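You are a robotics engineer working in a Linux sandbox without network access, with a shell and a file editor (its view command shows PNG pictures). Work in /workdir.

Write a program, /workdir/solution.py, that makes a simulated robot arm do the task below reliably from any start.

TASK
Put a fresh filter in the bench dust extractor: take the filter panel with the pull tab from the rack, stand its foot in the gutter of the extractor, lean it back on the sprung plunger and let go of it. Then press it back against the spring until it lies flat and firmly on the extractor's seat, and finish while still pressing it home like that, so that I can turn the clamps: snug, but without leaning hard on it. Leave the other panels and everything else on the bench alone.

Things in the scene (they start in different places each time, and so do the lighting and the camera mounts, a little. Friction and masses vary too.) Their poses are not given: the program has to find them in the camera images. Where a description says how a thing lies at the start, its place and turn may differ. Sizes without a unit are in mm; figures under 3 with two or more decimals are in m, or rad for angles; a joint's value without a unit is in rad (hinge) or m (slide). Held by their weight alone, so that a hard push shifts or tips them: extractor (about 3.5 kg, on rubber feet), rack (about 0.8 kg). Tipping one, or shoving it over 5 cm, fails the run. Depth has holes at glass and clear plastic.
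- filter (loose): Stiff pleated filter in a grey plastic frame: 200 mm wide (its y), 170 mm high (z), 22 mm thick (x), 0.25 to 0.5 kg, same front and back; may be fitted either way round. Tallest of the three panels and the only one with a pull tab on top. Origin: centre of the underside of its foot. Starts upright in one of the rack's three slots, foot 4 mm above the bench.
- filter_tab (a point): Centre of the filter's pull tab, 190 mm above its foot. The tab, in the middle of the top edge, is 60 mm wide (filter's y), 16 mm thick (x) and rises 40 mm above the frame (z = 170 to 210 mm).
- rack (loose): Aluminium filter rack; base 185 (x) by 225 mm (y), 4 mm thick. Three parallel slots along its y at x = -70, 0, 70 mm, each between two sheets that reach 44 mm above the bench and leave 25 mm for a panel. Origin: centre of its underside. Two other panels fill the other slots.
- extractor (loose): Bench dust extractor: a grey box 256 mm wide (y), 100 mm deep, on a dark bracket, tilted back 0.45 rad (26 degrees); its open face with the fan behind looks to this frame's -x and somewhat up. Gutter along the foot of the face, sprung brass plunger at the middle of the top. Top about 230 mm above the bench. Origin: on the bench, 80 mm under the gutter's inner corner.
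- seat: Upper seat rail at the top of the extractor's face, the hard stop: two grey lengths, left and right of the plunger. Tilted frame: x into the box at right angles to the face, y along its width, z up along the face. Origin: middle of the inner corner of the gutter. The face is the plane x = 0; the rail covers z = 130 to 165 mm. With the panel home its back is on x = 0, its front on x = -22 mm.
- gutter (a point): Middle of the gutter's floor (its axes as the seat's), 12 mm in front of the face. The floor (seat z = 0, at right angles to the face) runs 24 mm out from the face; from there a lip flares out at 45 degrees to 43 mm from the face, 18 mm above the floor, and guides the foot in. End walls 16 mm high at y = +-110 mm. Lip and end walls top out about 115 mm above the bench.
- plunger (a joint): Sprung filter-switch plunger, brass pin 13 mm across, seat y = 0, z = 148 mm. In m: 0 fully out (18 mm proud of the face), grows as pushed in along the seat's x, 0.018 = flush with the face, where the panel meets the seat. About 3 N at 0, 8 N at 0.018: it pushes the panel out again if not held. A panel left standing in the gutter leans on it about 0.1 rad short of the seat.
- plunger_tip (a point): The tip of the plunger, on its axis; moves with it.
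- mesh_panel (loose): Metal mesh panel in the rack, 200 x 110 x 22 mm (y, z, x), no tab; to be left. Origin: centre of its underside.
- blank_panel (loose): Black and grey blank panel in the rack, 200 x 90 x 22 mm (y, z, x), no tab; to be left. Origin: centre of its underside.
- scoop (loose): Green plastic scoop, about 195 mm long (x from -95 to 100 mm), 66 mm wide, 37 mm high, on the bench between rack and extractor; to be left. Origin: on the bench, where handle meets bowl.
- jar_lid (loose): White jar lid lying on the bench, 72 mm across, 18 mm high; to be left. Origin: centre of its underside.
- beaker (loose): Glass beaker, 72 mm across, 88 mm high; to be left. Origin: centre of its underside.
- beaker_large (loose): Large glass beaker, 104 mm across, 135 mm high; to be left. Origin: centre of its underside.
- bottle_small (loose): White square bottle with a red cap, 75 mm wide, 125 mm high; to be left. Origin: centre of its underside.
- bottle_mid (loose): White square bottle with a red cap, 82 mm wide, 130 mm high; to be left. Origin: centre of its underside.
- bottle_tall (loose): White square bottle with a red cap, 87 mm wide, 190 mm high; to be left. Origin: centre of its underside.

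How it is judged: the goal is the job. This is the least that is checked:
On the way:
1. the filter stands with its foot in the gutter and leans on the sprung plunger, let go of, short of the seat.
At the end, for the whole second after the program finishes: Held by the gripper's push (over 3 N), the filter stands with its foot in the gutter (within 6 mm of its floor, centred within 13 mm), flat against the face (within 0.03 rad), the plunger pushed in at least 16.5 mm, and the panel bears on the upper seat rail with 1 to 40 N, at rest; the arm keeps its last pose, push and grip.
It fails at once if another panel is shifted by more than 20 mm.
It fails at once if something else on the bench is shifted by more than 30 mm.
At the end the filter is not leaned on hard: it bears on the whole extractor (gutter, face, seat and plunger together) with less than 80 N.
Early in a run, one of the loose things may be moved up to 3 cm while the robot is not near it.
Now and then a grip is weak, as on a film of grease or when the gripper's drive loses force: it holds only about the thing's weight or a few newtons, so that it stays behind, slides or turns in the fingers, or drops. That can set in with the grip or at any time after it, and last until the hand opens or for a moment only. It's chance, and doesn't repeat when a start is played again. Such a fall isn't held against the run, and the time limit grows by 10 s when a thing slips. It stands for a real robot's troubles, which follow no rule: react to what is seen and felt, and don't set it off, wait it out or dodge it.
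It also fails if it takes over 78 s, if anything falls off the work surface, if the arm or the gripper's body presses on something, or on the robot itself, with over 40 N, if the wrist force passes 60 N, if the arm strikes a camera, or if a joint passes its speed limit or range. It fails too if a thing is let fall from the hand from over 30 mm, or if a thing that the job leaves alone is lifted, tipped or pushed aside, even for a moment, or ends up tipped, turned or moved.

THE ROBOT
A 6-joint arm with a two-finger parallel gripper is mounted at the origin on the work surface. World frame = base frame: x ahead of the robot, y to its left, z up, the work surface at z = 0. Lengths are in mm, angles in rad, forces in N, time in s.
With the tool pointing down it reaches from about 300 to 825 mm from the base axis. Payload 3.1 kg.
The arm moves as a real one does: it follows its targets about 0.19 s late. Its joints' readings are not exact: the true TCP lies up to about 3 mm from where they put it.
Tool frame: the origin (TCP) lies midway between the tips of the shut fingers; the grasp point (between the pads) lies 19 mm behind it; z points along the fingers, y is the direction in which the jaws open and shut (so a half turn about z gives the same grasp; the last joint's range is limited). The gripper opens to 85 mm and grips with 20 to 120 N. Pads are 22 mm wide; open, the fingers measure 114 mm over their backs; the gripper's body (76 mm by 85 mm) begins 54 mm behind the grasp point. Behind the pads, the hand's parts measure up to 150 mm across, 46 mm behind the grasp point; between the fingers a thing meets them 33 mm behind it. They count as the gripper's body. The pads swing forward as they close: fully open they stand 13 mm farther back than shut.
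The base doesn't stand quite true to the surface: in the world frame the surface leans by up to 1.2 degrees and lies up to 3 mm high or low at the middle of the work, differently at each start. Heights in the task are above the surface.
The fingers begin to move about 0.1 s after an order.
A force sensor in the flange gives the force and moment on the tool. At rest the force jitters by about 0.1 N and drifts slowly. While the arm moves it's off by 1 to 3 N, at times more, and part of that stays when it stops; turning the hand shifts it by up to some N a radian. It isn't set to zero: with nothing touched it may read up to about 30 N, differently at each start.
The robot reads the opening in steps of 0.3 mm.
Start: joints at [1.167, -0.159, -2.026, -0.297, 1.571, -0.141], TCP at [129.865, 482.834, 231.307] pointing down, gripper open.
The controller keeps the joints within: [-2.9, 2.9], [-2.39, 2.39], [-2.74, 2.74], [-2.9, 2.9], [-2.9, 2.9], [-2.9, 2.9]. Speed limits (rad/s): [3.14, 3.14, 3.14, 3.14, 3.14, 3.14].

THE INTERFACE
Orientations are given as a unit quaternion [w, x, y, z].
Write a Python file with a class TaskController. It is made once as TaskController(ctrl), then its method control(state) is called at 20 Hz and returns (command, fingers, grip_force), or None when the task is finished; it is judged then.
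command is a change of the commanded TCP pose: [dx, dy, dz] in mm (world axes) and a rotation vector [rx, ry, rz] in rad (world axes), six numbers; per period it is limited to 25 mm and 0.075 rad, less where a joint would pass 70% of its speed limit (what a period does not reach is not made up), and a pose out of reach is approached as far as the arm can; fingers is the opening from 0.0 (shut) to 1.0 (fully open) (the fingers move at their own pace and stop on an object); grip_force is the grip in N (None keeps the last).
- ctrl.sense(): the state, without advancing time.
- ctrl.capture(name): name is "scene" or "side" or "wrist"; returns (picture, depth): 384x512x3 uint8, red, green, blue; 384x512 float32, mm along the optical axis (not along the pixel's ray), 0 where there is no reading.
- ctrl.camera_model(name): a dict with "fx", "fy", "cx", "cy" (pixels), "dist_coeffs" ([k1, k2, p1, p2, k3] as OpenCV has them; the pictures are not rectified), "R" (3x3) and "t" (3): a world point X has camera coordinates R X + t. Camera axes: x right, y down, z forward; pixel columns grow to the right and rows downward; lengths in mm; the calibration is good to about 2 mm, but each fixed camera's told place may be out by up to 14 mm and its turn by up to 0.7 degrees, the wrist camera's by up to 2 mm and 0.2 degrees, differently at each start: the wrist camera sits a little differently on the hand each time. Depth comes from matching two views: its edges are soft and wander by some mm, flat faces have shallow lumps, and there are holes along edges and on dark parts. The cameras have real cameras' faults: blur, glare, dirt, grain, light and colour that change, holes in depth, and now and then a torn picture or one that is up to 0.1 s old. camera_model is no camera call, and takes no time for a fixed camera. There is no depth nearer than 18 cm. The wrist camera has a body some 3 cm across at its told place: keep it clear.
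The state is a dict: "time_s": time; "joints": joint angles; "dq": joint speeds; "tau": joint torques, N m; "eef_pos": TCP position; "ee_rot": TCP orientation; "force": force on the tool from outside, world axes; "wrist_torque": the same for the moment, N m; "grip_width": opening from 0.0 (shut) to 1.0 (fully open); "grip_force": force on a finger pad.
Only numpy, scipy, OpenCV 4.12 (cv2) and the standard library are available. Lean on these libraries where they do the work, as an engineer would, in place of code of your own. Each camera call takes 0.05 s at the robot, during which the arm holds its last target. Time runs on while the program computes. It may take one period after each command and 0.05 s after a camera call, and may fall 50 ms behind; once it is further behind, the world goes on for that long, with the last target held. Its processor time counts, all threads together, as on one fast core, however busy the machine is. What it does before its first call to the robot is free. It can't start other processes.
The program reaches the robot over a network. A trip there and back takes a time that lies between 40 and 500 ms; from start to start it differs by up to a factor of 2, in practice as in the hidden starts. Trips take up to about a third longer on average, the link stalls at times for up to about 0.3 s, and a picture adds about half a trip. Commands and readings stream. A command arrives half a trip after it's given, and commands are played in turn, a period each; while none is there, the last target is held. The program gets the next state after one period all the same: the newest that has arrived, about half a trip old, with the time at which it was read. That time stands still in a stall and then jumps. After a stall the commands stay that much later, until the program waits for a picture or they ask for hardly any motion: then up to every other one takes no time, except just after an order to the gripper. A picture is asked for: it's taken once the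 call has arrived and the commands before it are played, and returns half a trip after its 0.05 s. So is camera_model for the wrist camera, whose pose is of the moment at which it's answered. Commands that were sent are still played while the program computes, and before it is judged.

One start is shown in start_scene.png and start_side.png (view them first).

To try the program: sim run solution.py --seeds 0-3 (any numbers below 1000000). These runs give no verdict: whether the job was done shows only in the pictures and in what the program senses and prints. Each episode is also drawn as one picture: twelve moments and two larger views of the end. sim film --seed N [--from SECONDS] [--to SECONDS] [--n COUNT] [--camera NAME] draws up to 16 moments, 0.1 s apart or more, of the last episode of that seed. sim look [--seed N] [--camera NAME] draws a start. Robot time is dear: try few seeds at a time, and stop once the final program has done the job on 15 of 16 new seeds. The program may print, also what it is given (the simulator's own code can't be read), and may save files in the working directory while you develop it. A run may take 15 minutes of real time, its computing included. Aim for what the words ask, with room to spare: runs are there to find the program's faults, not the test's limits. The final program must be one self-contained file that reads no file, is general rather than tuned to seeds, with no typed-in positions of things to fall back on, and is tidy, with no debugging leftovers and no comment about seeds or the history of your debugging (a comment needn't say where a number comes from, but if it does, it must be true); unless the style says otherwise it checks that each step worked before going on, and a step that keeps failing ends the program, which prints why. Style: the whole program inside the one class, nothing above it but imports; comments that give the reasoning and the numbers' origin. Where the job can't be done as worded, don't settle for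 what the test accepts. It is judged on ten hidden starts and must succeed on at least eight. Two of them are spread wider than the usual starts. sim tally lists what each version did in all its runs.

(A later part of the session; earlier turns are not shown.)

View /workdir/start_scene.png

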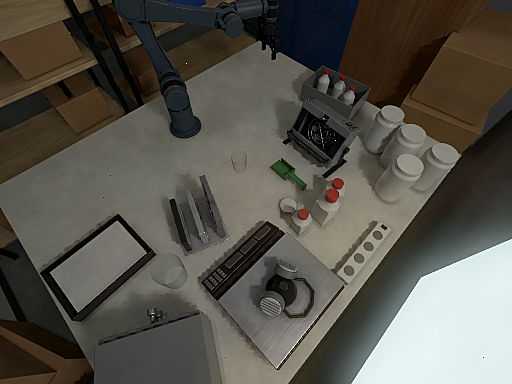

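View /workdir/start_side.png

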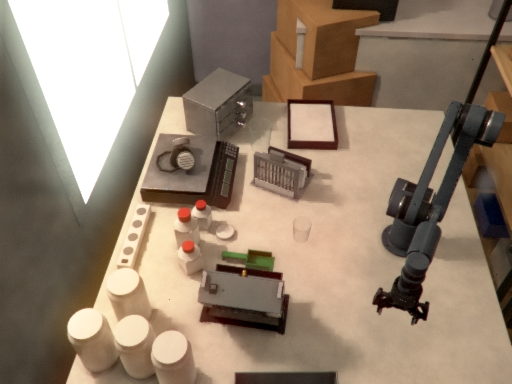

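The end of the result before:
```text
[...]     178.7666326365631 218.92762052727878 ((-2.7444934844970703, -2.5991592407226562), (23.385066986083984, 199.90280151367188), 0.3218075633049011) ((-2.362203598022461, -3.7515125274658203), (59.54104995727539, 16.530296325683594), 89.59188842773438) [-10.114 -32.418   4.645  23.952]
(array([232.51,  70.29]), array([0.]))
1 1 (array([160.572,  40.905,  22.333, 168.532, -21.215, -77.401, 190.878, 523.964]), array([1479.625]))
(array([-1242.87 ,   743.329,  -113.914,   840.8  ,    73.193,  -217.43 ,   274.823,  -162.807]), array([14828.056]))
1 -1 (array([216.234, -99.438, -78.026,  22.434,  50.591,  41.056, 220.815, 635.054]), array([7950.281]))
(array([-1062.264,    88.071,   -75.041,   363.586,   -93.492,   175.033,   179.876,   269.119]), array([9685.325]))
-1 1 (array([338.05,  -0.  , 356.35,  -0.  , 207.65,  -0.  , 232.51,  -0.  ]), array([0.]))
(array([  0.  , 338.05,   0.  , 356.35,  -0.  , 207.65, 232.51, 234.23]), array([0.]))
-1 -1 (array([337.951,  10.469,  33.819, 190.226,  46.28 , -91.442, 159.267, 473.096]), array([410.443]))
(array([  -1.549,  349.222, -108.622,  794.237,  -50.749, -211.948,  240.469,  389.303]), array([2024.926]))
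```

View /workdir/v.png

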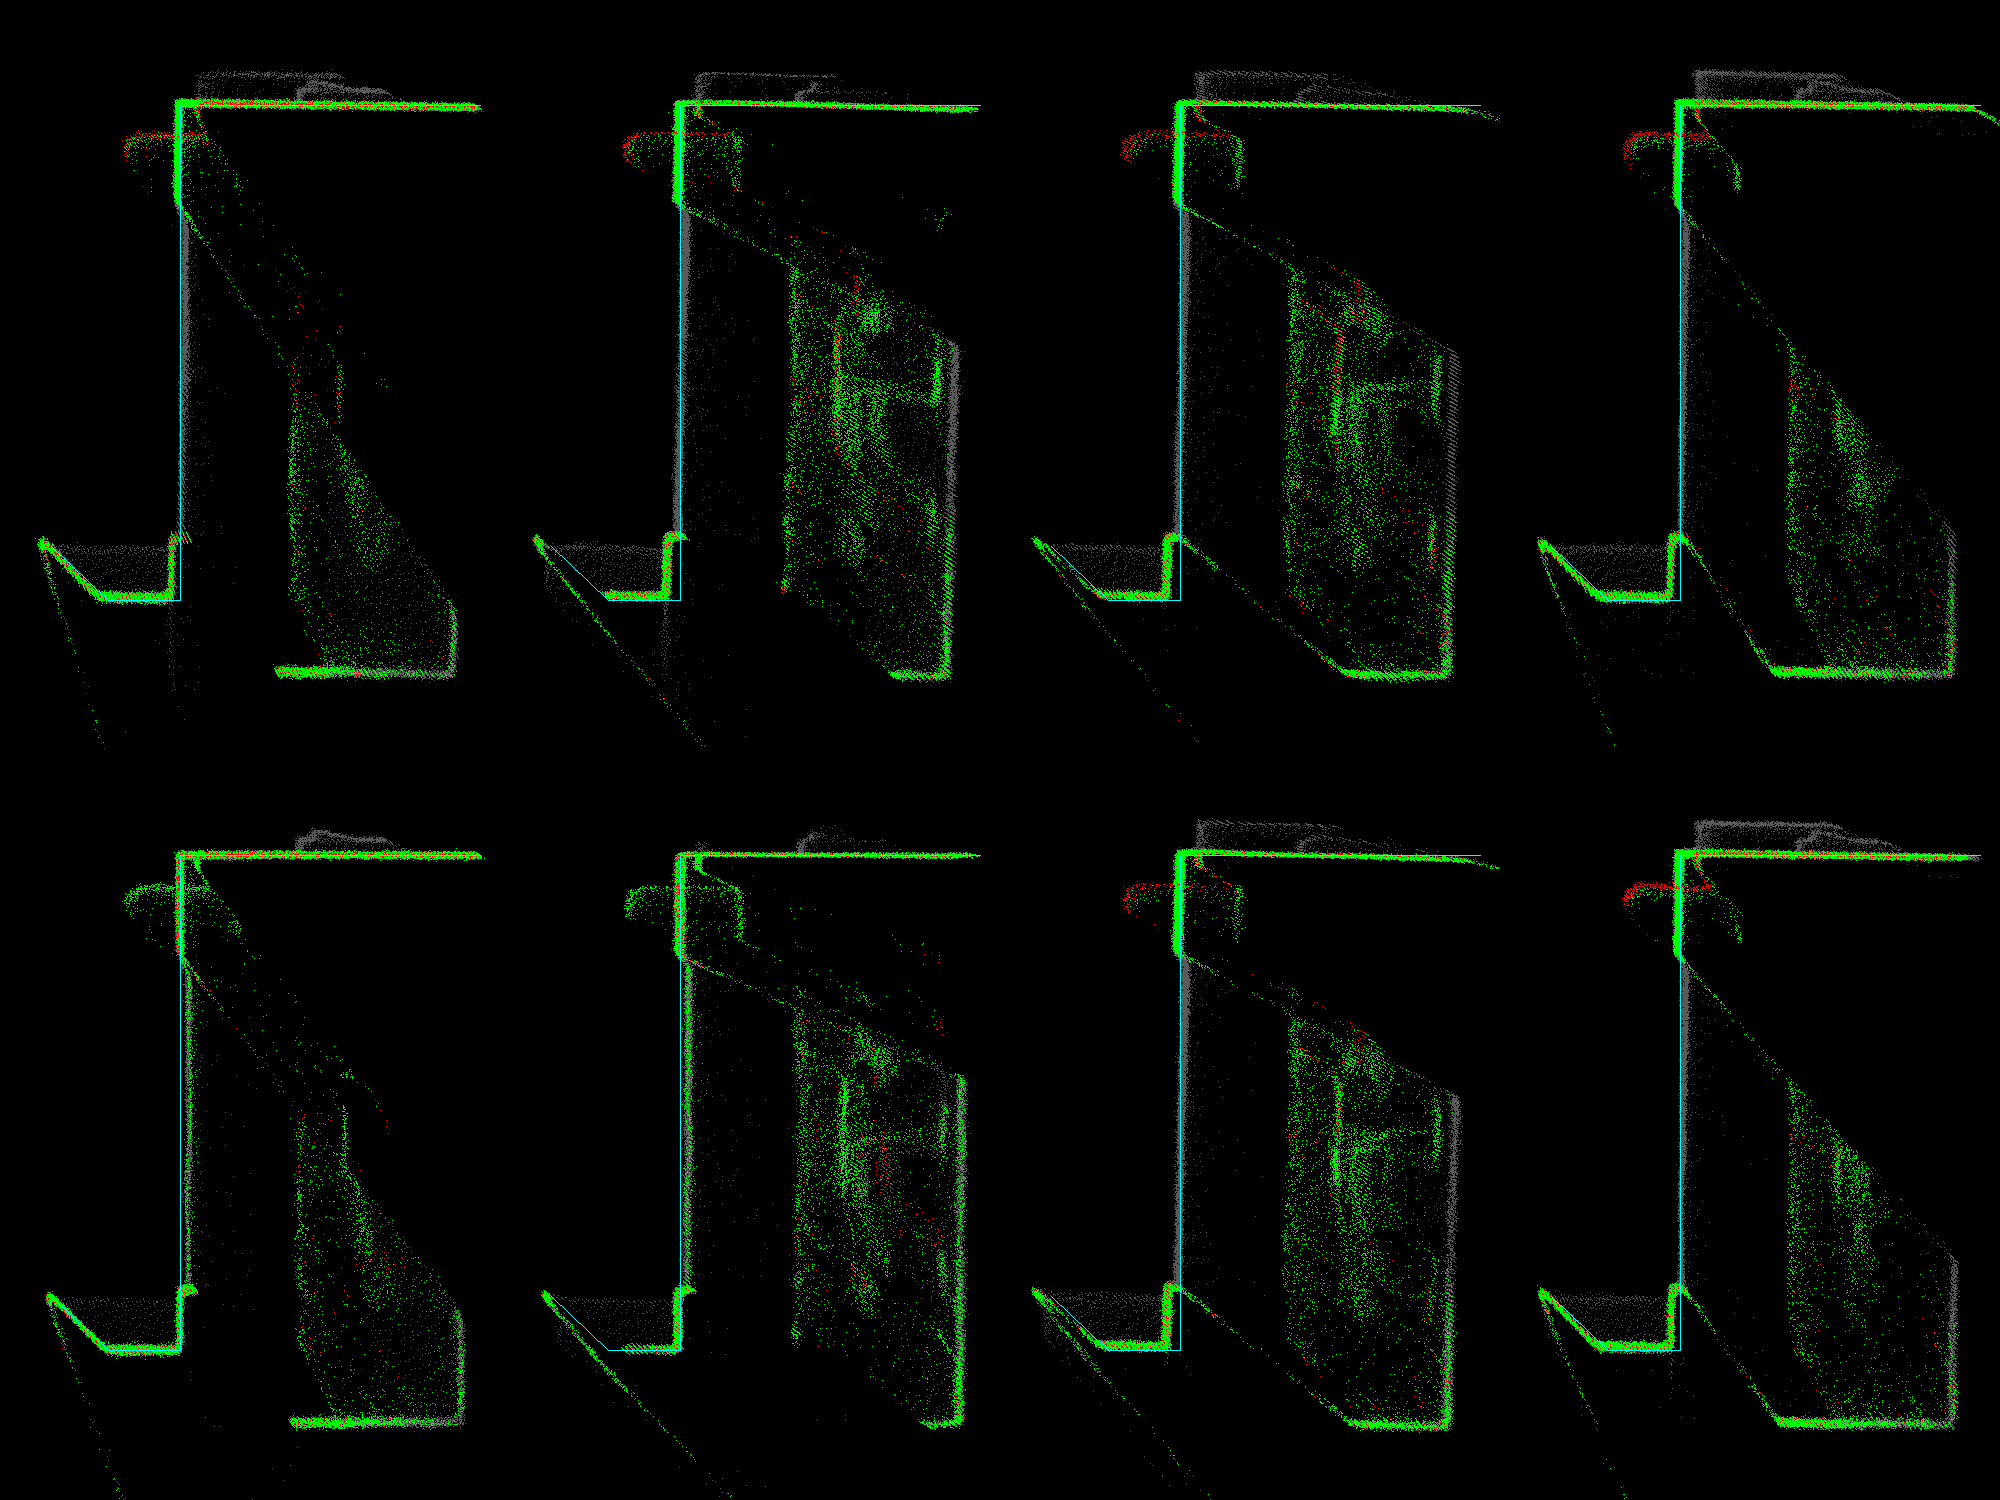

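```bash
cd /workdir; cat > d.py <<'E'
exec(open('c.py').read().split('ims=[]')[0])
log,pics,e,fl=pickle.load(open('data/w_35605.pkl','rb'))
def img(L,a,b,c,lo,hi,o=(150,220)):
    I=np.zeros((780,900,3),np.uint8);k=(L[:,c]>lo)&(L[:,c]<hi);L=L[k]
    col=cv2.applyColorMap(((L[:,c]-lo)/(hi-lo)*255).astype(np.uint8)[:,None],cv2.COLORMAP_TURBO)[:,0]
    for p,q in zip(L,col): cv2.circle(I,(int((o[0]+p[a])*3),int((o[1]-p[b])*3)),2,q.tolist(),-1)
    for v in range(-140,221,20):
        cv2.putText(I,str(v),((o[0]+v)*3-10,775),0,.4,(255,255,255));cv2.putText(I,str(v),(0,(o[1]-v)*3+4),0,.4,(255,255,255))
    return I
im,dp,m,st=pics[4];P=cloud(dp,m)[dp>0];o,S,w,sd=fit(P,np.r_[e[1:3],80],Rz(e[3])@Ry(.45))
L=(P-o)@S@Ry(-.022).T;A=img(L,1,2,0,-10,15)
im,dp,m,st=pics[5];P=cloud(dp,m)[dp>0];L=(P-o)@S;B=img(L[(L[:,2]>-8)&((L[:,2]>150)|(L[:,0]<5))],1,0,2,-10,180,(150,150))
im,dp,m,st=pics[8];P=cloud(dp,m)[dp>0];L=(P-np.r_[fl[1:3],8])@Rz(fl[3]-.018)-[-2,-10,0];C=img(L,1,2,0,-15,12)
cv2.imwrite('v.png',np.vstack([np.hstack([A,B]),np.hstack([C,img(L[abs(L[:,1])<70],0,2,1,-70,70)])]))
E
python3 d.py
```

View /workdir/v.png

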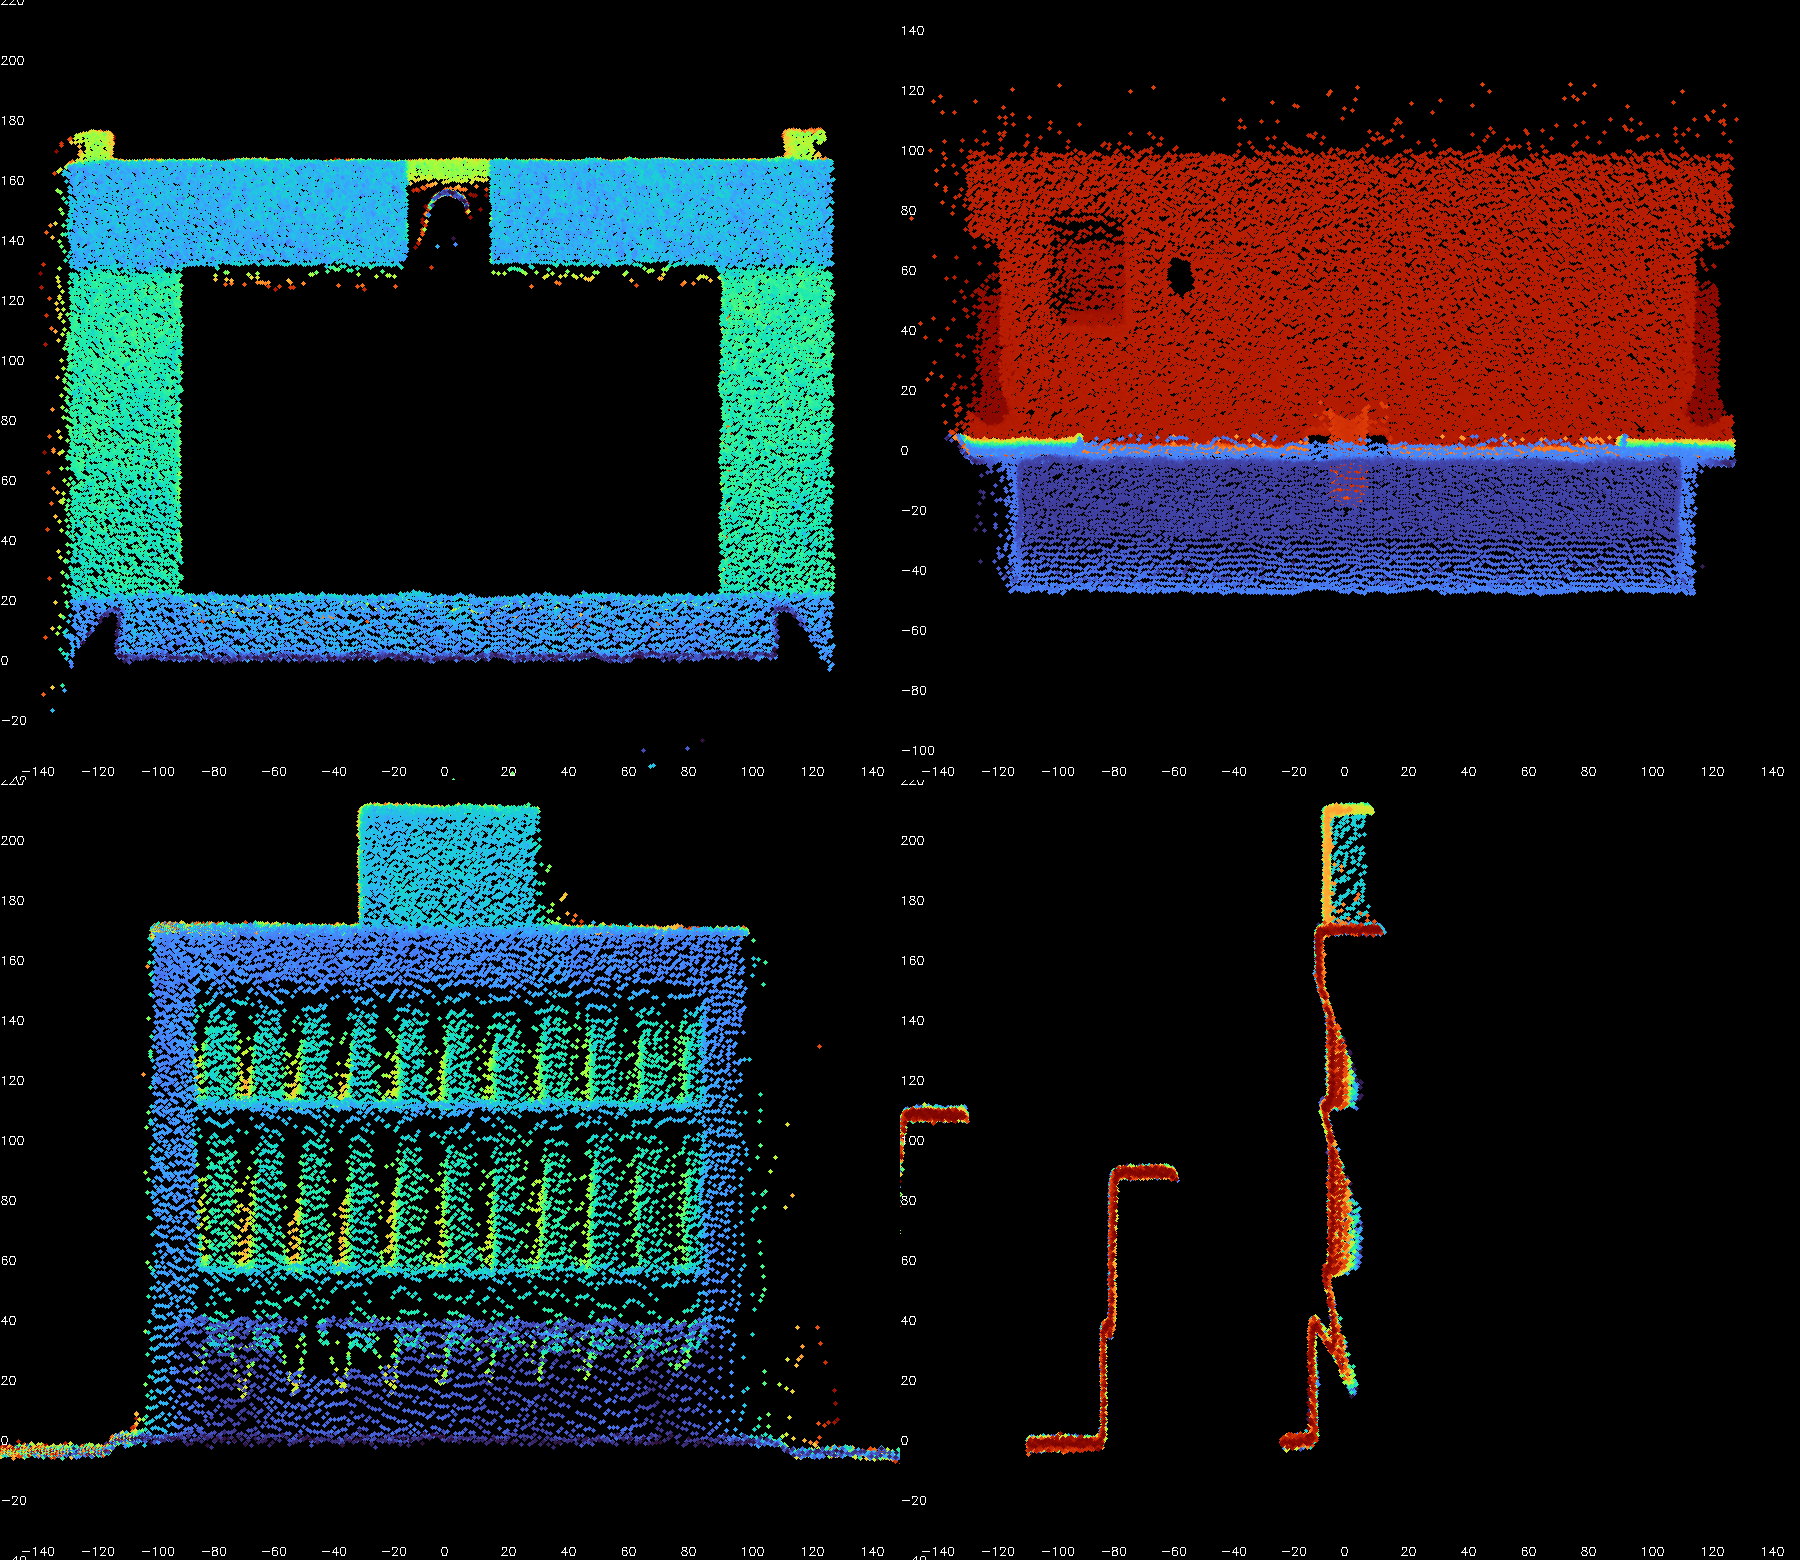

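```bash
cd /workdir; cat > solution.py <<'E'
import cv2
import numpy as np
from scipy.spatial.transform import Rotation


class TaskController:
    """Takes the filter from the rack, stands it in the extractor's gutter, lets go, and presses it home.

    The job is one generator, which yields a command per period. Poses are 4x4 matrices, in mm and rad.
    """

    class Stop(Exception):
        """The job cannot go on."""

    class Slipped(Exception):
        """The filter has left the fingers."""

    PERIOD = 0.05
    STROKE = 85.0
    TILT = 0.45
    CELL = 6.0
    MAP_CORNER = np.array([150.0, -690.0])
    MAP_SHAPE = (120, 230)

    def __init__(self, ctrl):
        self.ctrl = ctrl
        self.state = None
        self.target = None
        self.opening = self.STROKE
        self.grip = 60.0
        self.held_width = None
        self.rays = {}
        self.seat_model = self.make_seat_model()
        self.filter_model = self.make_filter_model()
        self.script = self.job()

    def control(self, state):
        self.state = state
        try:
            return next(self.script)
        except StopIteration:
            return None
        except self.Stop as why:
            self.say(f"STOPPED: {why}")
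            return None

    def say(self, text):
        print(f"[{self.state['time_s']:5.1f} s] {text}")

    # ------------------------------------------------------------------ geometry

    @staticmethod
    def pose(x=0.0, y=0.0, z=0.0, pitch=0.0, yaw=0.0):
        T = np.eye(4)
        T[:3, :3] = Rotation.from_euler("ZY", [yaw, pitch]).as_matrix()
        T[:3, 3] = x, y, z
        return T

    def hand(self, x, y, z, tilt=0.0, turn=0.0):
        return self.pose(x, y, z, -tilt) @ self.pose(yaw=turn) @ np.diag([1.0, -1.0, -1.0, 1.0])

    @staticmethod
    def shifted(T, offset):
        T = T.copy()
        T[:3, 3] += offset
        return T

    @staticmethod
    def local(T, points):
        return (points - T[:3, 3]) @ T[:3, :3]

    @staticmethod
    def difference(A, B):
        return np.r_[B[:3, 3] - A[:3, 3], Rotation.from_matrix(B[:3, :3] @ A[:3, :3].T).as_rotvec()]

    @staticmethod
    def advanced(T, change):
        T = T.copy()
        T[:3, :3] = Rotation.from_rotvec(change[3:]).as_matrix() @ T[:3, :3]
        T[:3, 3] += change[:3]
        return T

    @staticmethod
    def patches(faces):
        """Rectangles, each given as (outward normal, corner, opposite corner), as arrays for the fit."""
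        centres, axes, halves = [], [], []
        for normal, a, b in faces:
            n = np.array(normal) / np.linalg.norm(normal)
            u = np.array([1.0, 0, 0]) if n[1] else np.array([0, 1.0, 0])
            axes.append([u, np.cross(n, u), n])
            centres.append(np.add(a, b) / 2)
            halves.append(np.abs(np.array(axes[-1]) @ np.subtract(b, a)) / 2 * [1, 1, 0])
        return np.array(centres), np.array(axes), np.array(halves)

    def make_seat_model(self):
        front, up = (-1, 0, 0), (0, 0, 1)
        faces = [(up, (6, -128, 165), (100, 128, 165)), (front, (0, -128, 0), (0, 128, 20)),
                 (up, (-24, -110, 0), (0, 110, 0)), ((18, 0, 19), (-43, -110, 18), (-24, 110, 0)),
                 (up, (0, -128, 20), (5, 128, 20))]
        for s in (-1, 1):
            faces += [(front, (0, 14 * s, 130), (0, 128 * s, 165)), (up, (0, 14 * s, 165), (6, 128 * s, 165)),
                      (front, (4, 91 * s, 20), (4, 128 * s, 130)),
                      ((0, -s, 0), (-30, 110 * s, 0), (0, 110 * s, 16)),
                      ((0, s, 0), (0, 128 * s, 0), (100, 128 * s, 165))]
        return self.patches(faces)

    def make_filter_model(self):
        up = (0, 0, 1)
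        faces = [(up, (-8, -30, 210), (8, 30, 210)), ((0, 0, -1), (-11, -100, 0), (11, 100, 0))]
        for s in (-1, 1):
            out, side, x = (s, 0, 0), (0, s, 0), 11 * s
            faces += [(up, (-11, 30 * s, 170), (11, 100 * s, 170)),
                      (out, (8 * s, -30, 170), (8 * s, 30, 210)), (side, (-8, 30 * s, 170), (8, 30 * s, 210)),
                      (side, (-11, 100 * s, 0), (11, 100 * s, 170)),
                      (out, (x, -100, 155), (x, 100, 170)), (out, (x, -100, 0), (x, 100, 15)),
                      (out, (x, -100, 15), (x, -85, 155)), (out, (x, 85, 15), (x, 100, 155))]
        return self.patches(faces)

    # ------------------------------------------------------------------ seeing

    def look(self, name):
        """World points of one depth picture, and the camera's place."""
        depth = self.ctrl.capture(name)[1]
        cam = self.ctrl.camera_model(name)
        if name not in self.rays:
            K = np.array([[cam["fx"], 0, cam["cx"]], [0, cam["fy"], cam["cy"]], [0, 0, 1]])
            pixels = np.indices(depth.shape, np.float32)[::-1].reshape(2, -1).T
            flat = cv2.undistortPoints(pixels[:, None].copy(), K, np.asarray(cam["dist_coeffs"]))[:, 0]
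            self.rays[name] = np.c_[flat, np.ones(len(flat))]
        depth = depth.ravel()
        seen = depth > 0
        R, t = np.asarray(cam["R"]), np.asarray(cam["t"])
        return (self.rays[name][seen] * depth[seen, None] - t) @ R, -t @ R

    def bench_frame(self, points):
        near = points[(np.abs(points[:, 2]) < 50) & (np.abs(points[:, 0] - 500) < 350) & (np.abs(points[:, 1]) < 600)][::7]
        if len(near) < 200:
            return np.eye(4)
        A = np.c_[near[:, :2], np.ones(len(near))]
        plane = np.array([0, 0, np.median(near[:, 2])])
        for tolerance in (25, 12, 6, 4):
            on = np.abs(A @ plane - near[:, 2]) < tolerance
            plane = np.linalg.lstsq(A[on], near[on, 2], rcond=None)[0]
        return self.advanced(np.eye(4), np.array([0, 0, plane[2], plane[1], -plane[0], 0]))

    def height_map(self, points, bench):
        points = self.local(bench, points)
        cells = np.floor((points[:, :2] - self.MAP_CORNER) / self.CELL).astype(int)
        keep = (cells >= 0).all(1) & (cells < self.MAP_SHAPE).all(1) & (points[:, 2] < 280)
        heights = np.full(self.MAP_SHAPE, -99, np.float32)
        np.maximum.at(heights, tuple(cells[keep].T), points[keep, 2].astype(np.float32))
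        return heights

    def match(self, heights, parts, yaws):
        gx, gy = (np.indices((61, 61)) - 30) * self.CELL
        layers = [((heights > low) & (heights < high)).astype(np.float32) for (low, high), _, _ in parts]
        best = (-np.inf, None)
        for yaw in yaws:
            x = gx * np.cos(yaw) + gy * np.sin(yaw)
            y = np.abs(gy * np.cos(yaw) - gx * np.sin(yaw))
            score = 0
            for layer, (_, weight, region) in zip(layers, parts):
                kernel = region(x, y).astype(np.float32)
                score = score + cv2.filter2D(layer, -1, kernel * (weight / kernel.sum()), borderType=cv2.BORDER_CONSTANT)
            cell = np.unravel_index(score.argmax(), score.shape)
            if score[cell] > best[0]:
                best = (float(score[cell]), self.pose(*(self.MAP_CORNER + np.add(cell, 0.5) * self.CELL), yaw=yaw))
        return best

    def match_extractor(self, heights, yaws):
        return self.match(heights, [
            ((205, 245), 0.4, lambda x, y: (x > 70) & (x < 110) & (y < 125)),
            ((175, 218), 0.4, lambda x, y: (x > 110) & (x < 155) & (y < 125)),
            ((85, 135), 0.2, lambda x, y: (x > -40) & (x < 0) & (y < 110)),
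            ((165, 280), -1.0, lambda x, y: ((x > -40) & (x < 30) & (y < 130)) | ((x > 60) & (x < 160) & (y > 140) & (y < 165))),
        ], yaws)

    def match_filter(self, heights, yaws):
        return self.match(heights, [
            ((140, 225), 0.8, lambda x, y: (abs(x) < 11) & (y < 100)),
            ((182, 225), 0.2, lambda x, y: (abs(x) < 8) & (y < 30)),
            ((135, 280), -1.5, lambda x, y: ((abs(x) > 25) & (abs(x) < 55) & (y < 120)) | ((abs(x) < 25) & (y > 112) & (y < 130))),
        ], yaws)

    def fit(self, model, T, points, eye, reach=12.0, upright=False):
        """Robust point-to-surface fit of a model. Returns the pose and the points found on it, in its frame."""
        centres, axes, halves = model
        extent = np.einsum("kij,ki->kj", np.abs(axes), halves)
        low, high = (centres - extent).min(0) - 1.5 * reach, (centres + extent).max(0) + 1.5 * reach
        inside = self.local(T, points)
        points = points[((inside > low) & (inside < high)).all(1)]
        if len(points) < 200:
            return T, points[:0]
        points = points[np.linspace(0, len(points) - 1, min(len(points), 2500)).astype(int)]
        free = [0, 1, 2, 5] if upright else list(range(6))
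        for scale in np.r_[np.geomspace(reach, 3.5, 14), [3.5] * 6]:
            p = self.local(T, points)
            facing = np.einsum("kj,kj->k", axes[:, 2], self.local(T, eye) - centres) > 0
            A, half = axes[facing], halves[facing]
            q = (p @ A.reshape(-1, 3).T).reshape(len(p), -1, 3) - np.einsum("kij,kj->ki", A, centres[facing])
            gap = q - np.clip(q, -half, half)
            nearest = np.einsum("nki,nki->nk", gap, gap).argmin(1)
            gap = np.einsum("ni,nij->nj", gap[np.arange(len(p)), nearest], A[nearest])
            distance = np.linalg.norm(gap, axis=1)
            direction = gap / np.maximum(distance, 1e-9)[:, None]
            weight = np.clip(1 - (distance / scale) ** 2, 0, 1) ** 2
            J = np.c_[direction, np.cross(p, direction) / 100][:, free]
            change = np.zeros(6)
            change[free] = np.linalg.solve((J.T * weight) @ J + np.eye(len(free)), J.T @ (weight * distance))
            T = T @ self.advanced(np.eye(4), change / [1, 1, 1, 100, 100, 100])
        return T, p[distance < 2.5]

    # ------------------------------------------------------------------ moving

    def measured(self):
        T = np.eye(4)
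        T[:3, :3] = Rotation.from_quat(np.roll(self.state["ee_rot"], -1)).as_matrix()
        T[:3, 3] = self.state["eef_pos"]
        return T

    def width(self):
        return self.state["grip_width"] * self.STROKE

    def step(self, goal=None):
        change = np.zeros(6) if goal is None else self.difference(self.target, goal)
        self.target = self.advanced(self.target, change)
        yield change, self.opening / self.STROKE, self.grip
        if self.held_width is not None and self.width() < self.held_width - 6:
            self.held_width = None
            raise self.Slipped

    def move(self, goal, speed=350.0, spin=1.1):
        start = self.target
        change = self.difference(start, goal)
        distance = np.linalg.norm(change[:3])
        duration = max(1.5 * distance / speed, 1.5 * np.linalg.norm(change[3:]) / spin, np.sqrt(6 * distance / 1200))
        for u in np.linspace(0, 1, int(duration / self.PERIOD) + 3)[1:]:
            yield from self.step(self.advanced(start, change * u * u * (3 - 2 * u)))

    def settle(self):
        """Waits until the commands under way are played and the arm is at rest."""
        readings = {}
        for count in range(50):
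            yield from self.step()
            now = self.state["time_s"]
            readings[now] = self.measured()
            earlier = [t for t in readings if t <= now - 0.12]
            if count >= 7 and earlier:
                moved = self.difference(readings[max(earlier)], readings[now])
                if np.linalg.norm(moved[:3]) < 0.25 and np.linalg.norm(moved[3:]) < 0.001:
                    return

    def go(self, goal, **pace):
        """A free move that ends at rest, checked against the arm's readings."""
        for _ in range(3):
            yield from self.move(goal, **pace)
            yield from self.settle()
            error = self.difference(self.measured(), goal)
            if np.linalg.norm(error[:3]) < 2 and np.linalg.norm(error[3:]) < 0.01:
                return
            self.target = self.measured()
        if np.linalg.norm(error[:3]) > 5 or np.linalg.norm(error[3:]) > 0.03:
            raise self.Stop(f"the arm cannot reach {goal[:3, 3].round()}")

    def fingers(self, opening):
        self.opening = opening
        widths = {}
        for count in range(50):
            yield from self.step()
            now = self.state["time_s"]
            widths[now] = self.width()
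            earlier = [t for t in widths if t <= now - 0.15]
            if count >= 10 and earlier and abs(widths[max(earlier)] - widths[now]) < 0.4:
                return

    def force(self):
        total = np.zeros(3)
        for _ in range(3):
            yield from self.step()
            total += self.state["force"]
        return total / 3

    def creep(self, direction, distance, speed, zero, limit):
        """Moves along a line until the force against the motion passes the limit. Says whether it did."""
        stride = speed * self.PERIOD
        for _ in range(int(distance / stride)):
            if (zero - self.state["force"]) @ direction > limit:
                return True
            yield from self.step(self.shifted(self.target, direction * stride))
        yield from self.settle()
        return (zero - self.state["force"]) @ direction > limit

    # ------------------------------------------------------------------ the job

    def job(self):
        self.target = self.measured()
        self.survey()
        yield from self.go(self.shifted(self.target, [0, 0, 330 - self.target[2, 3]]))
        yield from self.find_seat()
        for _ in range(4):
            try:
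                yield from self.find_filter()
                yield from self.pick()
                yield from self.carry()
                yield from self.stand()
                break
            except self.Slipped:
                self.say("slipped")
                yield from self.settle()
                yield from self.fingers(self.STROKE)
                yield from self.go(self.shifted(self.target, [0, 0, 60]))
        else:
            raise self.Stop("the filter keeps slipping")
        yield from self.inspect()
        yield from self.press()

    def survey(self):
        for _ in range(3):
            clouds = [self.look(name)[0] for name in ("scene", "side")]
            maps = [self.height_map(points, self.bench_frame(points)) for points in clouds]
            self.obstacles = np.maximum(*maps)
            maps = [np.where(m < -90, cv2.dilate(m, np.ones((2, 2), np.uint8)), m) for m in maps]
            filter_score, self.filter = max((self.match_filter(m, np.arange(0, np.pi, 0.13)) for m in maps), key=lambda r: r[0])
            seat_score, self.extractor = max((self.match_extractor(m, np.arange(0, np.pi, 0.17)) for m in maps), key=lambda r: r[0])
            self.say(f"survey: filter {self.filter[:2, 3]} ({filter_score:.2f}), extractor {self.extractor[:2, 3]} ({seat_score:.2f})")
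            if min(filter_score, seat_score) > 0.45:
                return
        raise self.Stop("cannot find the filter and the extractor")

    @staticmethod
    def heading(T):
        return np.arctan2(-T[0, 1], T[1, 1])

    def find_seat(self):
        for _ in range(3):
            yield from self.go(self.extractor @ self.hand(-65, 0, 325, tilt=0.4))
            points, eye = self.look("wrist")
            self.bench = self.bench_frame(points)
            score, rough = self.match_extractor(self.height_map(points, self.bench), self.heading(self.extractor) + np.arange(-0.3, 0.31, 0.1))
            self.seat, on = self.fit(self.seat_model, self.bench @ rough @ self.pose(z=80, pitch=self.TILT), points, eye)
            if score > 0.4:
                self.extractor = self.pose(*self.seat[:2, 3], yaw=self.heading(self.seat))
            self.say(f"seat {self.seat[:3, 3].round(1)} {Rotation.from_matrix(self.seat[:3,:3]).as_euler('ZYX').round(3)} score {score:.2f} on {len(on)} span {np.ptp(on[:, 1]) if len(on) else 0:.0f}")
            if score > 0.4 and len(on) > 1000 and np.ptp(on[:, 1]) > 245:
                return
        raise self.Stop("cannot make out the extractor's seat")

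    def find_filter(self):
        for _ in range(3):
            yield from self.go(self.filter @ self.hand(0, 10, 315, turn=-np.pi / 2))
            points, eye = self.look("wrist")
            bench = self.bench_frame(points)
            score, rough = self.match_filter(self.height_map(points, bench), self.heading(self.filter) + np.arange(-0.3, 0.31, 0.05))
            found, on = self.fit(self.filter_model, bench @ rough @ self.pose(z=4), points[self.local(bench, points)[:, 2] > 150], eye, upright=True)
            self.say(f"filter {found[:3, 3].round(1)} {self.heading(found):.3f} score {score:.2f} on {len(on)} span {np.ptp(on[:, 1]) if len(on) else 0:.0f}")
            if score > 0.5:
                self.filter = found
                if len(on) > 1000 and np.ptp(on[:, 1]) > 185:
                    return
        raise self.Stop("cannot make out the filter")

    def pick(self):
        self.grasp = self.hand(0, 0, 174, turn=-np.pi / 2)
        self.opening, self.grip = 50.0, 60.0
        yield from self.move(self.filter @ self.pose(z=55) @ self.grasp)
        yield from self.go(self.filter @ self.grasp, speed=120)
        yield from self.fingers(0.0)
        self.say(f"grasp width {self.width():.1f}")
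        if not 12 < self.width() < 21:
            raise self.Slipped
        self.held_width = self.width()

    def carry_height(self, start, end):
        cells = np.argwhere(self.obstacles > 100)
        spots = np.c_[self.MAP_CORNER + (cells + 0.5) * self.CELL, self.obstacles[tuple(cells.T)]]
        own, box = self.local(self.filter, spots), self.local(self.extractor, spots)
        spots = spots[((np.abs(own[:, 0]) > 35) | (np.abs(own[:, 1]) > 125)) & ((box[:, 0] < -10) | (np.abs(box[:, 1]) > 160))]
        height = 115.0
        for u in np.linspace(0, 1, 15):
            T = self.advanced(start, u * self.difference(start, end))
            near = self.local(self.pose(*T[:2, 3], yaw=self.heading(T)), spots)
            near = near[(np.abs(near[:, 0]) < 45) & (np.abs(near[:, 1]) < 145)]
            height = near[:, 2].max(initial=height)
        return height + 35

    def over_gutter(self, height):
        """The filter's pose with its foot this far up the line along which it goes into the gutter."""
        return self.seat @ self.pose(-13, 0, 2.2, pitch=-0.2) @ self.pose(z=height)

    def carry(self):
        ready = self.shifted(self.over_gutter(0), -55 * self.extractor[:3, 0])
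        height = self.carry_height(self.filter, ready)
        self.say(f"carry at {height:.0f}")
        yield from self.move(self.filter @ self.pose(z=height) @ self.grasp, speed=250)
        ready[2, 3] = height + self.seat[2, 3] - 80
        yield from self.go(ready @ self.grasp, speed=300)
        points, eye = self.look("wrist")
        points = points[(np.abs(self.local(ready, points)[:, 0]) > 20) & (points[:, 2] > 60)]
        seat, on = self.fit(self.seat_model, self.seat, points, eye, reach=40)
        self.say(f"recheck {self.difference(np.eye(4), np.linalg.inv(self.seat) @ seat).round(3)} on {len(on)}")
        if len(on) > 800 and np.linalg.norm(self.difference(self.seat, seat)[:3]) > 5:
            self.seat = seat
        rise = (ready[2, 3] - self.over_gutter(0)[2, 3]) / self.over_gutter(0)[2, 2]
        yield from self.move(self.over_gutter(rise) @ self.grasp, speed=150)

    def stand(self):
        yield from self.go(self.over_gutter(35) @ self.grasp, speed=100)
        zero = yield from self.force()
        down = -self.over_gutter(0)[:3, 2]
        touched = yield from self.creep(down, 45, 12, zero, 4)
        foot = np.linalg.inv(self.seat) @ self.measured() @ np.linalg.inv(self.grasp)
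        yield from self.settle()
        self.say(f"touch {touched} foot {foot[:3, 3].round(1)} force {((self.state['force'] - zero) @ self.seat[:3, :3]).round(1)}")
        if not touched:
            raise self.Stop("the foot does not meet the gutter")
        leaning = self.seat @ self.pose(-12, 0, foot[2, 3], pitch=-0.115)
        yield from self.move(leaning @ self.grasp, speed=40, spin=0.25)
        yield from self.settle()
        self.say(f"leaning force {((self.state['force'] - zero) @ self.seat[:3, :3]).round(1)}")
        self.held_width = None
        yield from self.fingers(50.0)
        yield from self.move(self.target @ self.pose(z=-60), speed=150)

    def inspect(self):
        self.opening = self.STROKE
        yield from self.move(self.extractor @ self.hand(-20, 0, 320, tilt=0.1, turn=-1.0))
        yield from self.go(self.extractor @ self.hand(-95, 0, 290, tilt=0.75))
        points, eye = self.look("wrist")
        self.filter, on = self.fit(self.filter_model, self.seat @ self.pose(-11, 0, 1, pitch=-0.11), points, eye, reach=8)
        placed = self.difference(np.eye(4), np.linalg.inv(self.seat) @ self.filter)
        self.say(f"placed {placed.round(3)} on {len(on)}")

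    def press(self):
        inward = self.seat[:3, 0]
        home = self.seat @ self.pose(-22, 0, 159) @ self.hand(0, 0, 0, tilt=0.75 + self.TILT) @ self.pose(-11)
        self.opening = 0.0
        yield from self.go(self.shifted(home, -32 * inward), speed=150)
        zero = yield from self.force()
        yield from self.creep(inward, 26, 12, zero, 11)
        yield from self.creep(inward, 18, 2.5, zero, 13)
        for _ in range(8):
            yield from self.settle()
            push = (zero - (yield from self.force())) @ inward
            self.say(f"push {push:.1f} at {self.local(home, self.state['eef_pos']) @ home[:3, :3].T @ self.seat[:3, :3]}")
            if abs(push - 18) < 1.5:
                return
            yield from self.step(self.shifted(self.target, inward * np.clip((18 - push) / 10, -1, 1)))
E
cat > mkdev.sh <<'E'
cat solution.py > dev.py
cat >> dev.py <<'F'

import pickle
_B=TaskController
class TaskController(_B):
    def __init__(s,c):
        s.log=[];s.pics=[];s.notes=[]
        class W:
            def capture(_,n):
                r=c.capture(n);s.pics.append([n,r[0],r[1],None,s.state['time_s']]);return r
            def camera_model(_,n):
                m=c.camera_model(n)
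                if s.pics and s.pics[-1][3] is None:s.pics[-1][3]=m
                return m
            def sense(_): return c.sense()
        super().__init__(W())
    def dump(s):
        key=int(abs(s.pics[0][3]['t'][0])*100);print('key',key)
        pickle.dump(dict(log=s.log,pics=s.pics,seat=getattr(s,'seat',None),filter=getattr(s,'filter',None)),open('/workdir/data/r_%d.pkl'%key,'wb'))
    def control(s,st):
        try: r=super().control(st)
        except Exception:
            s.dump();raise
        s.log.append((st,s.target.copy(),s.opening,s.held_width))
        if r is None:
            s.look('wrist');s.look('scene');s.dump()
        return r
F
E
sh mkdev.sh; sim run dev.py --seeds 0-1
```

```text
seed 0: ran (47.71 s, 0.45 s of it while the program computed)
  peaks (forces smoothed over 0.04 s; joint_speed as a share of its limit): {'wrist_N': 19.07, 'joint_speed': 0.37}
  printed:
    [  0.0 s] survey: filter [ 435. -165.] (0.94), extractor [507. 273.] (0.93)
    [  6.2 s] seat [514.9 251.2  90.9] [ 1.286e+00  4.400e-01 -1.000e-03] score 0.97 on 2175 span 256
    [  9.8 s] filter [ 442.8 -169.5    9.7] 1.277 score 0.99 on 2400 span 199
    [ 13.3 s] grasp width 15.1
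    [ 13.3 s] carry at 212
    [ 17.6 s] recheck [ 6.210e-01  2.636e+00  9.690e-01  2.000e-03 -4.000e-03 -3.000e-03] on 2186
    [ 25.5 s] touch True foot [-12.2  -0.7   2.6] force [-6.2  3.8 19.4]
    [ 27.3 s] leaning force [ 0.8 -0.7 -0.1]
    [ 32.6 s] placed [-1.2708e+01 -2.0250e+00 -1.8500e-01 -2.0000e-03 -1.1100e-01  0.0000e+00] on 1184
    [ 44.2 s] push 16.1 at [ 4.18433079 -3.5634356   1.56321952]
    [ 44.8 s] push 16.3 at [ 4.35433626 -3.57379186  1.7095515 ]
    [ 45.4 s] push 16.6 at [ 4.51461969 -3.57801705  1.8440262 ]
    key 35605
seed 1: ran (52.82 s, 0.57 s of it while the program computed)
  peaks (forces smoothed over 0.04 s; joint_speed as a share of its limit): {'wrist_N': 18.09, 'joint_speed': 0.39}
  printed:
    [  0.0 s] survey: filter [ 435. -339.] (0.97), extractor [567. 321.] (0.96)
    [  6.6 s] seat [590.3 317.3  83.5] [1.85  0.448 0.01 ] score 0.96 on 2131 span 255
    [ 10.7 s] filter [ 443.1 -344.    10.2] 1.401 score 0.99 on 2357 span 198
    [ 14.1 s] grasp width 15.1
    [ 14.1 s] carry at 227
    [ 19.6 s] recheck [ 0.602  0.94   0.771  0.004 -0.    -0.   ] on 2181
    [ 27.6 s] touch True foot [-12.4  -1.2   2.9] force [-3.1  3.9 16.3]
    [ 29.0 s] leaning force [0.8 0.1 1.3]
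    [ 34.0 s] placed [-1.2232e+01  5.7600e-01 -1.3800e-01 -1.0000e-03 -1.1400e-01 -2.0000e-03] on 1178
    [ 46.3 s] push 13.9 at [ 5.82719996 -1.65537154  2.02398728]
    [ 47.0 s] push 14.1 at [ 6.11742538 -1.67347479  2.28450355]
    [ 47.6 s] push 14.3 at [ 6.39097243 -1.69317899  2.53323651]
    [ 48.3 s] push 15.4 at [ 6.76834696 -1.84184977  2.80694292]
    [ 48.9 s] push 15.4 at [ 6.96507582 -1.91392401  2.96880146]
    [ 49.5 s] push 15.7 at [ 7.15111833 -1.9973889   3.13540501]
    [ 50.1 s] push 15.7 at [ 7.31580576 -2.07056666  3.27831426]
    [ 50.7 s] push 16.1 at [ 7.47493997 -2.14111091  3.41708758]
    key 38015
seed 0 drawn, picture: /workdir/pics/film_8_0.png
seed 1 drawn, picture: /workdir/pics/film_8_1.png
2 run
```

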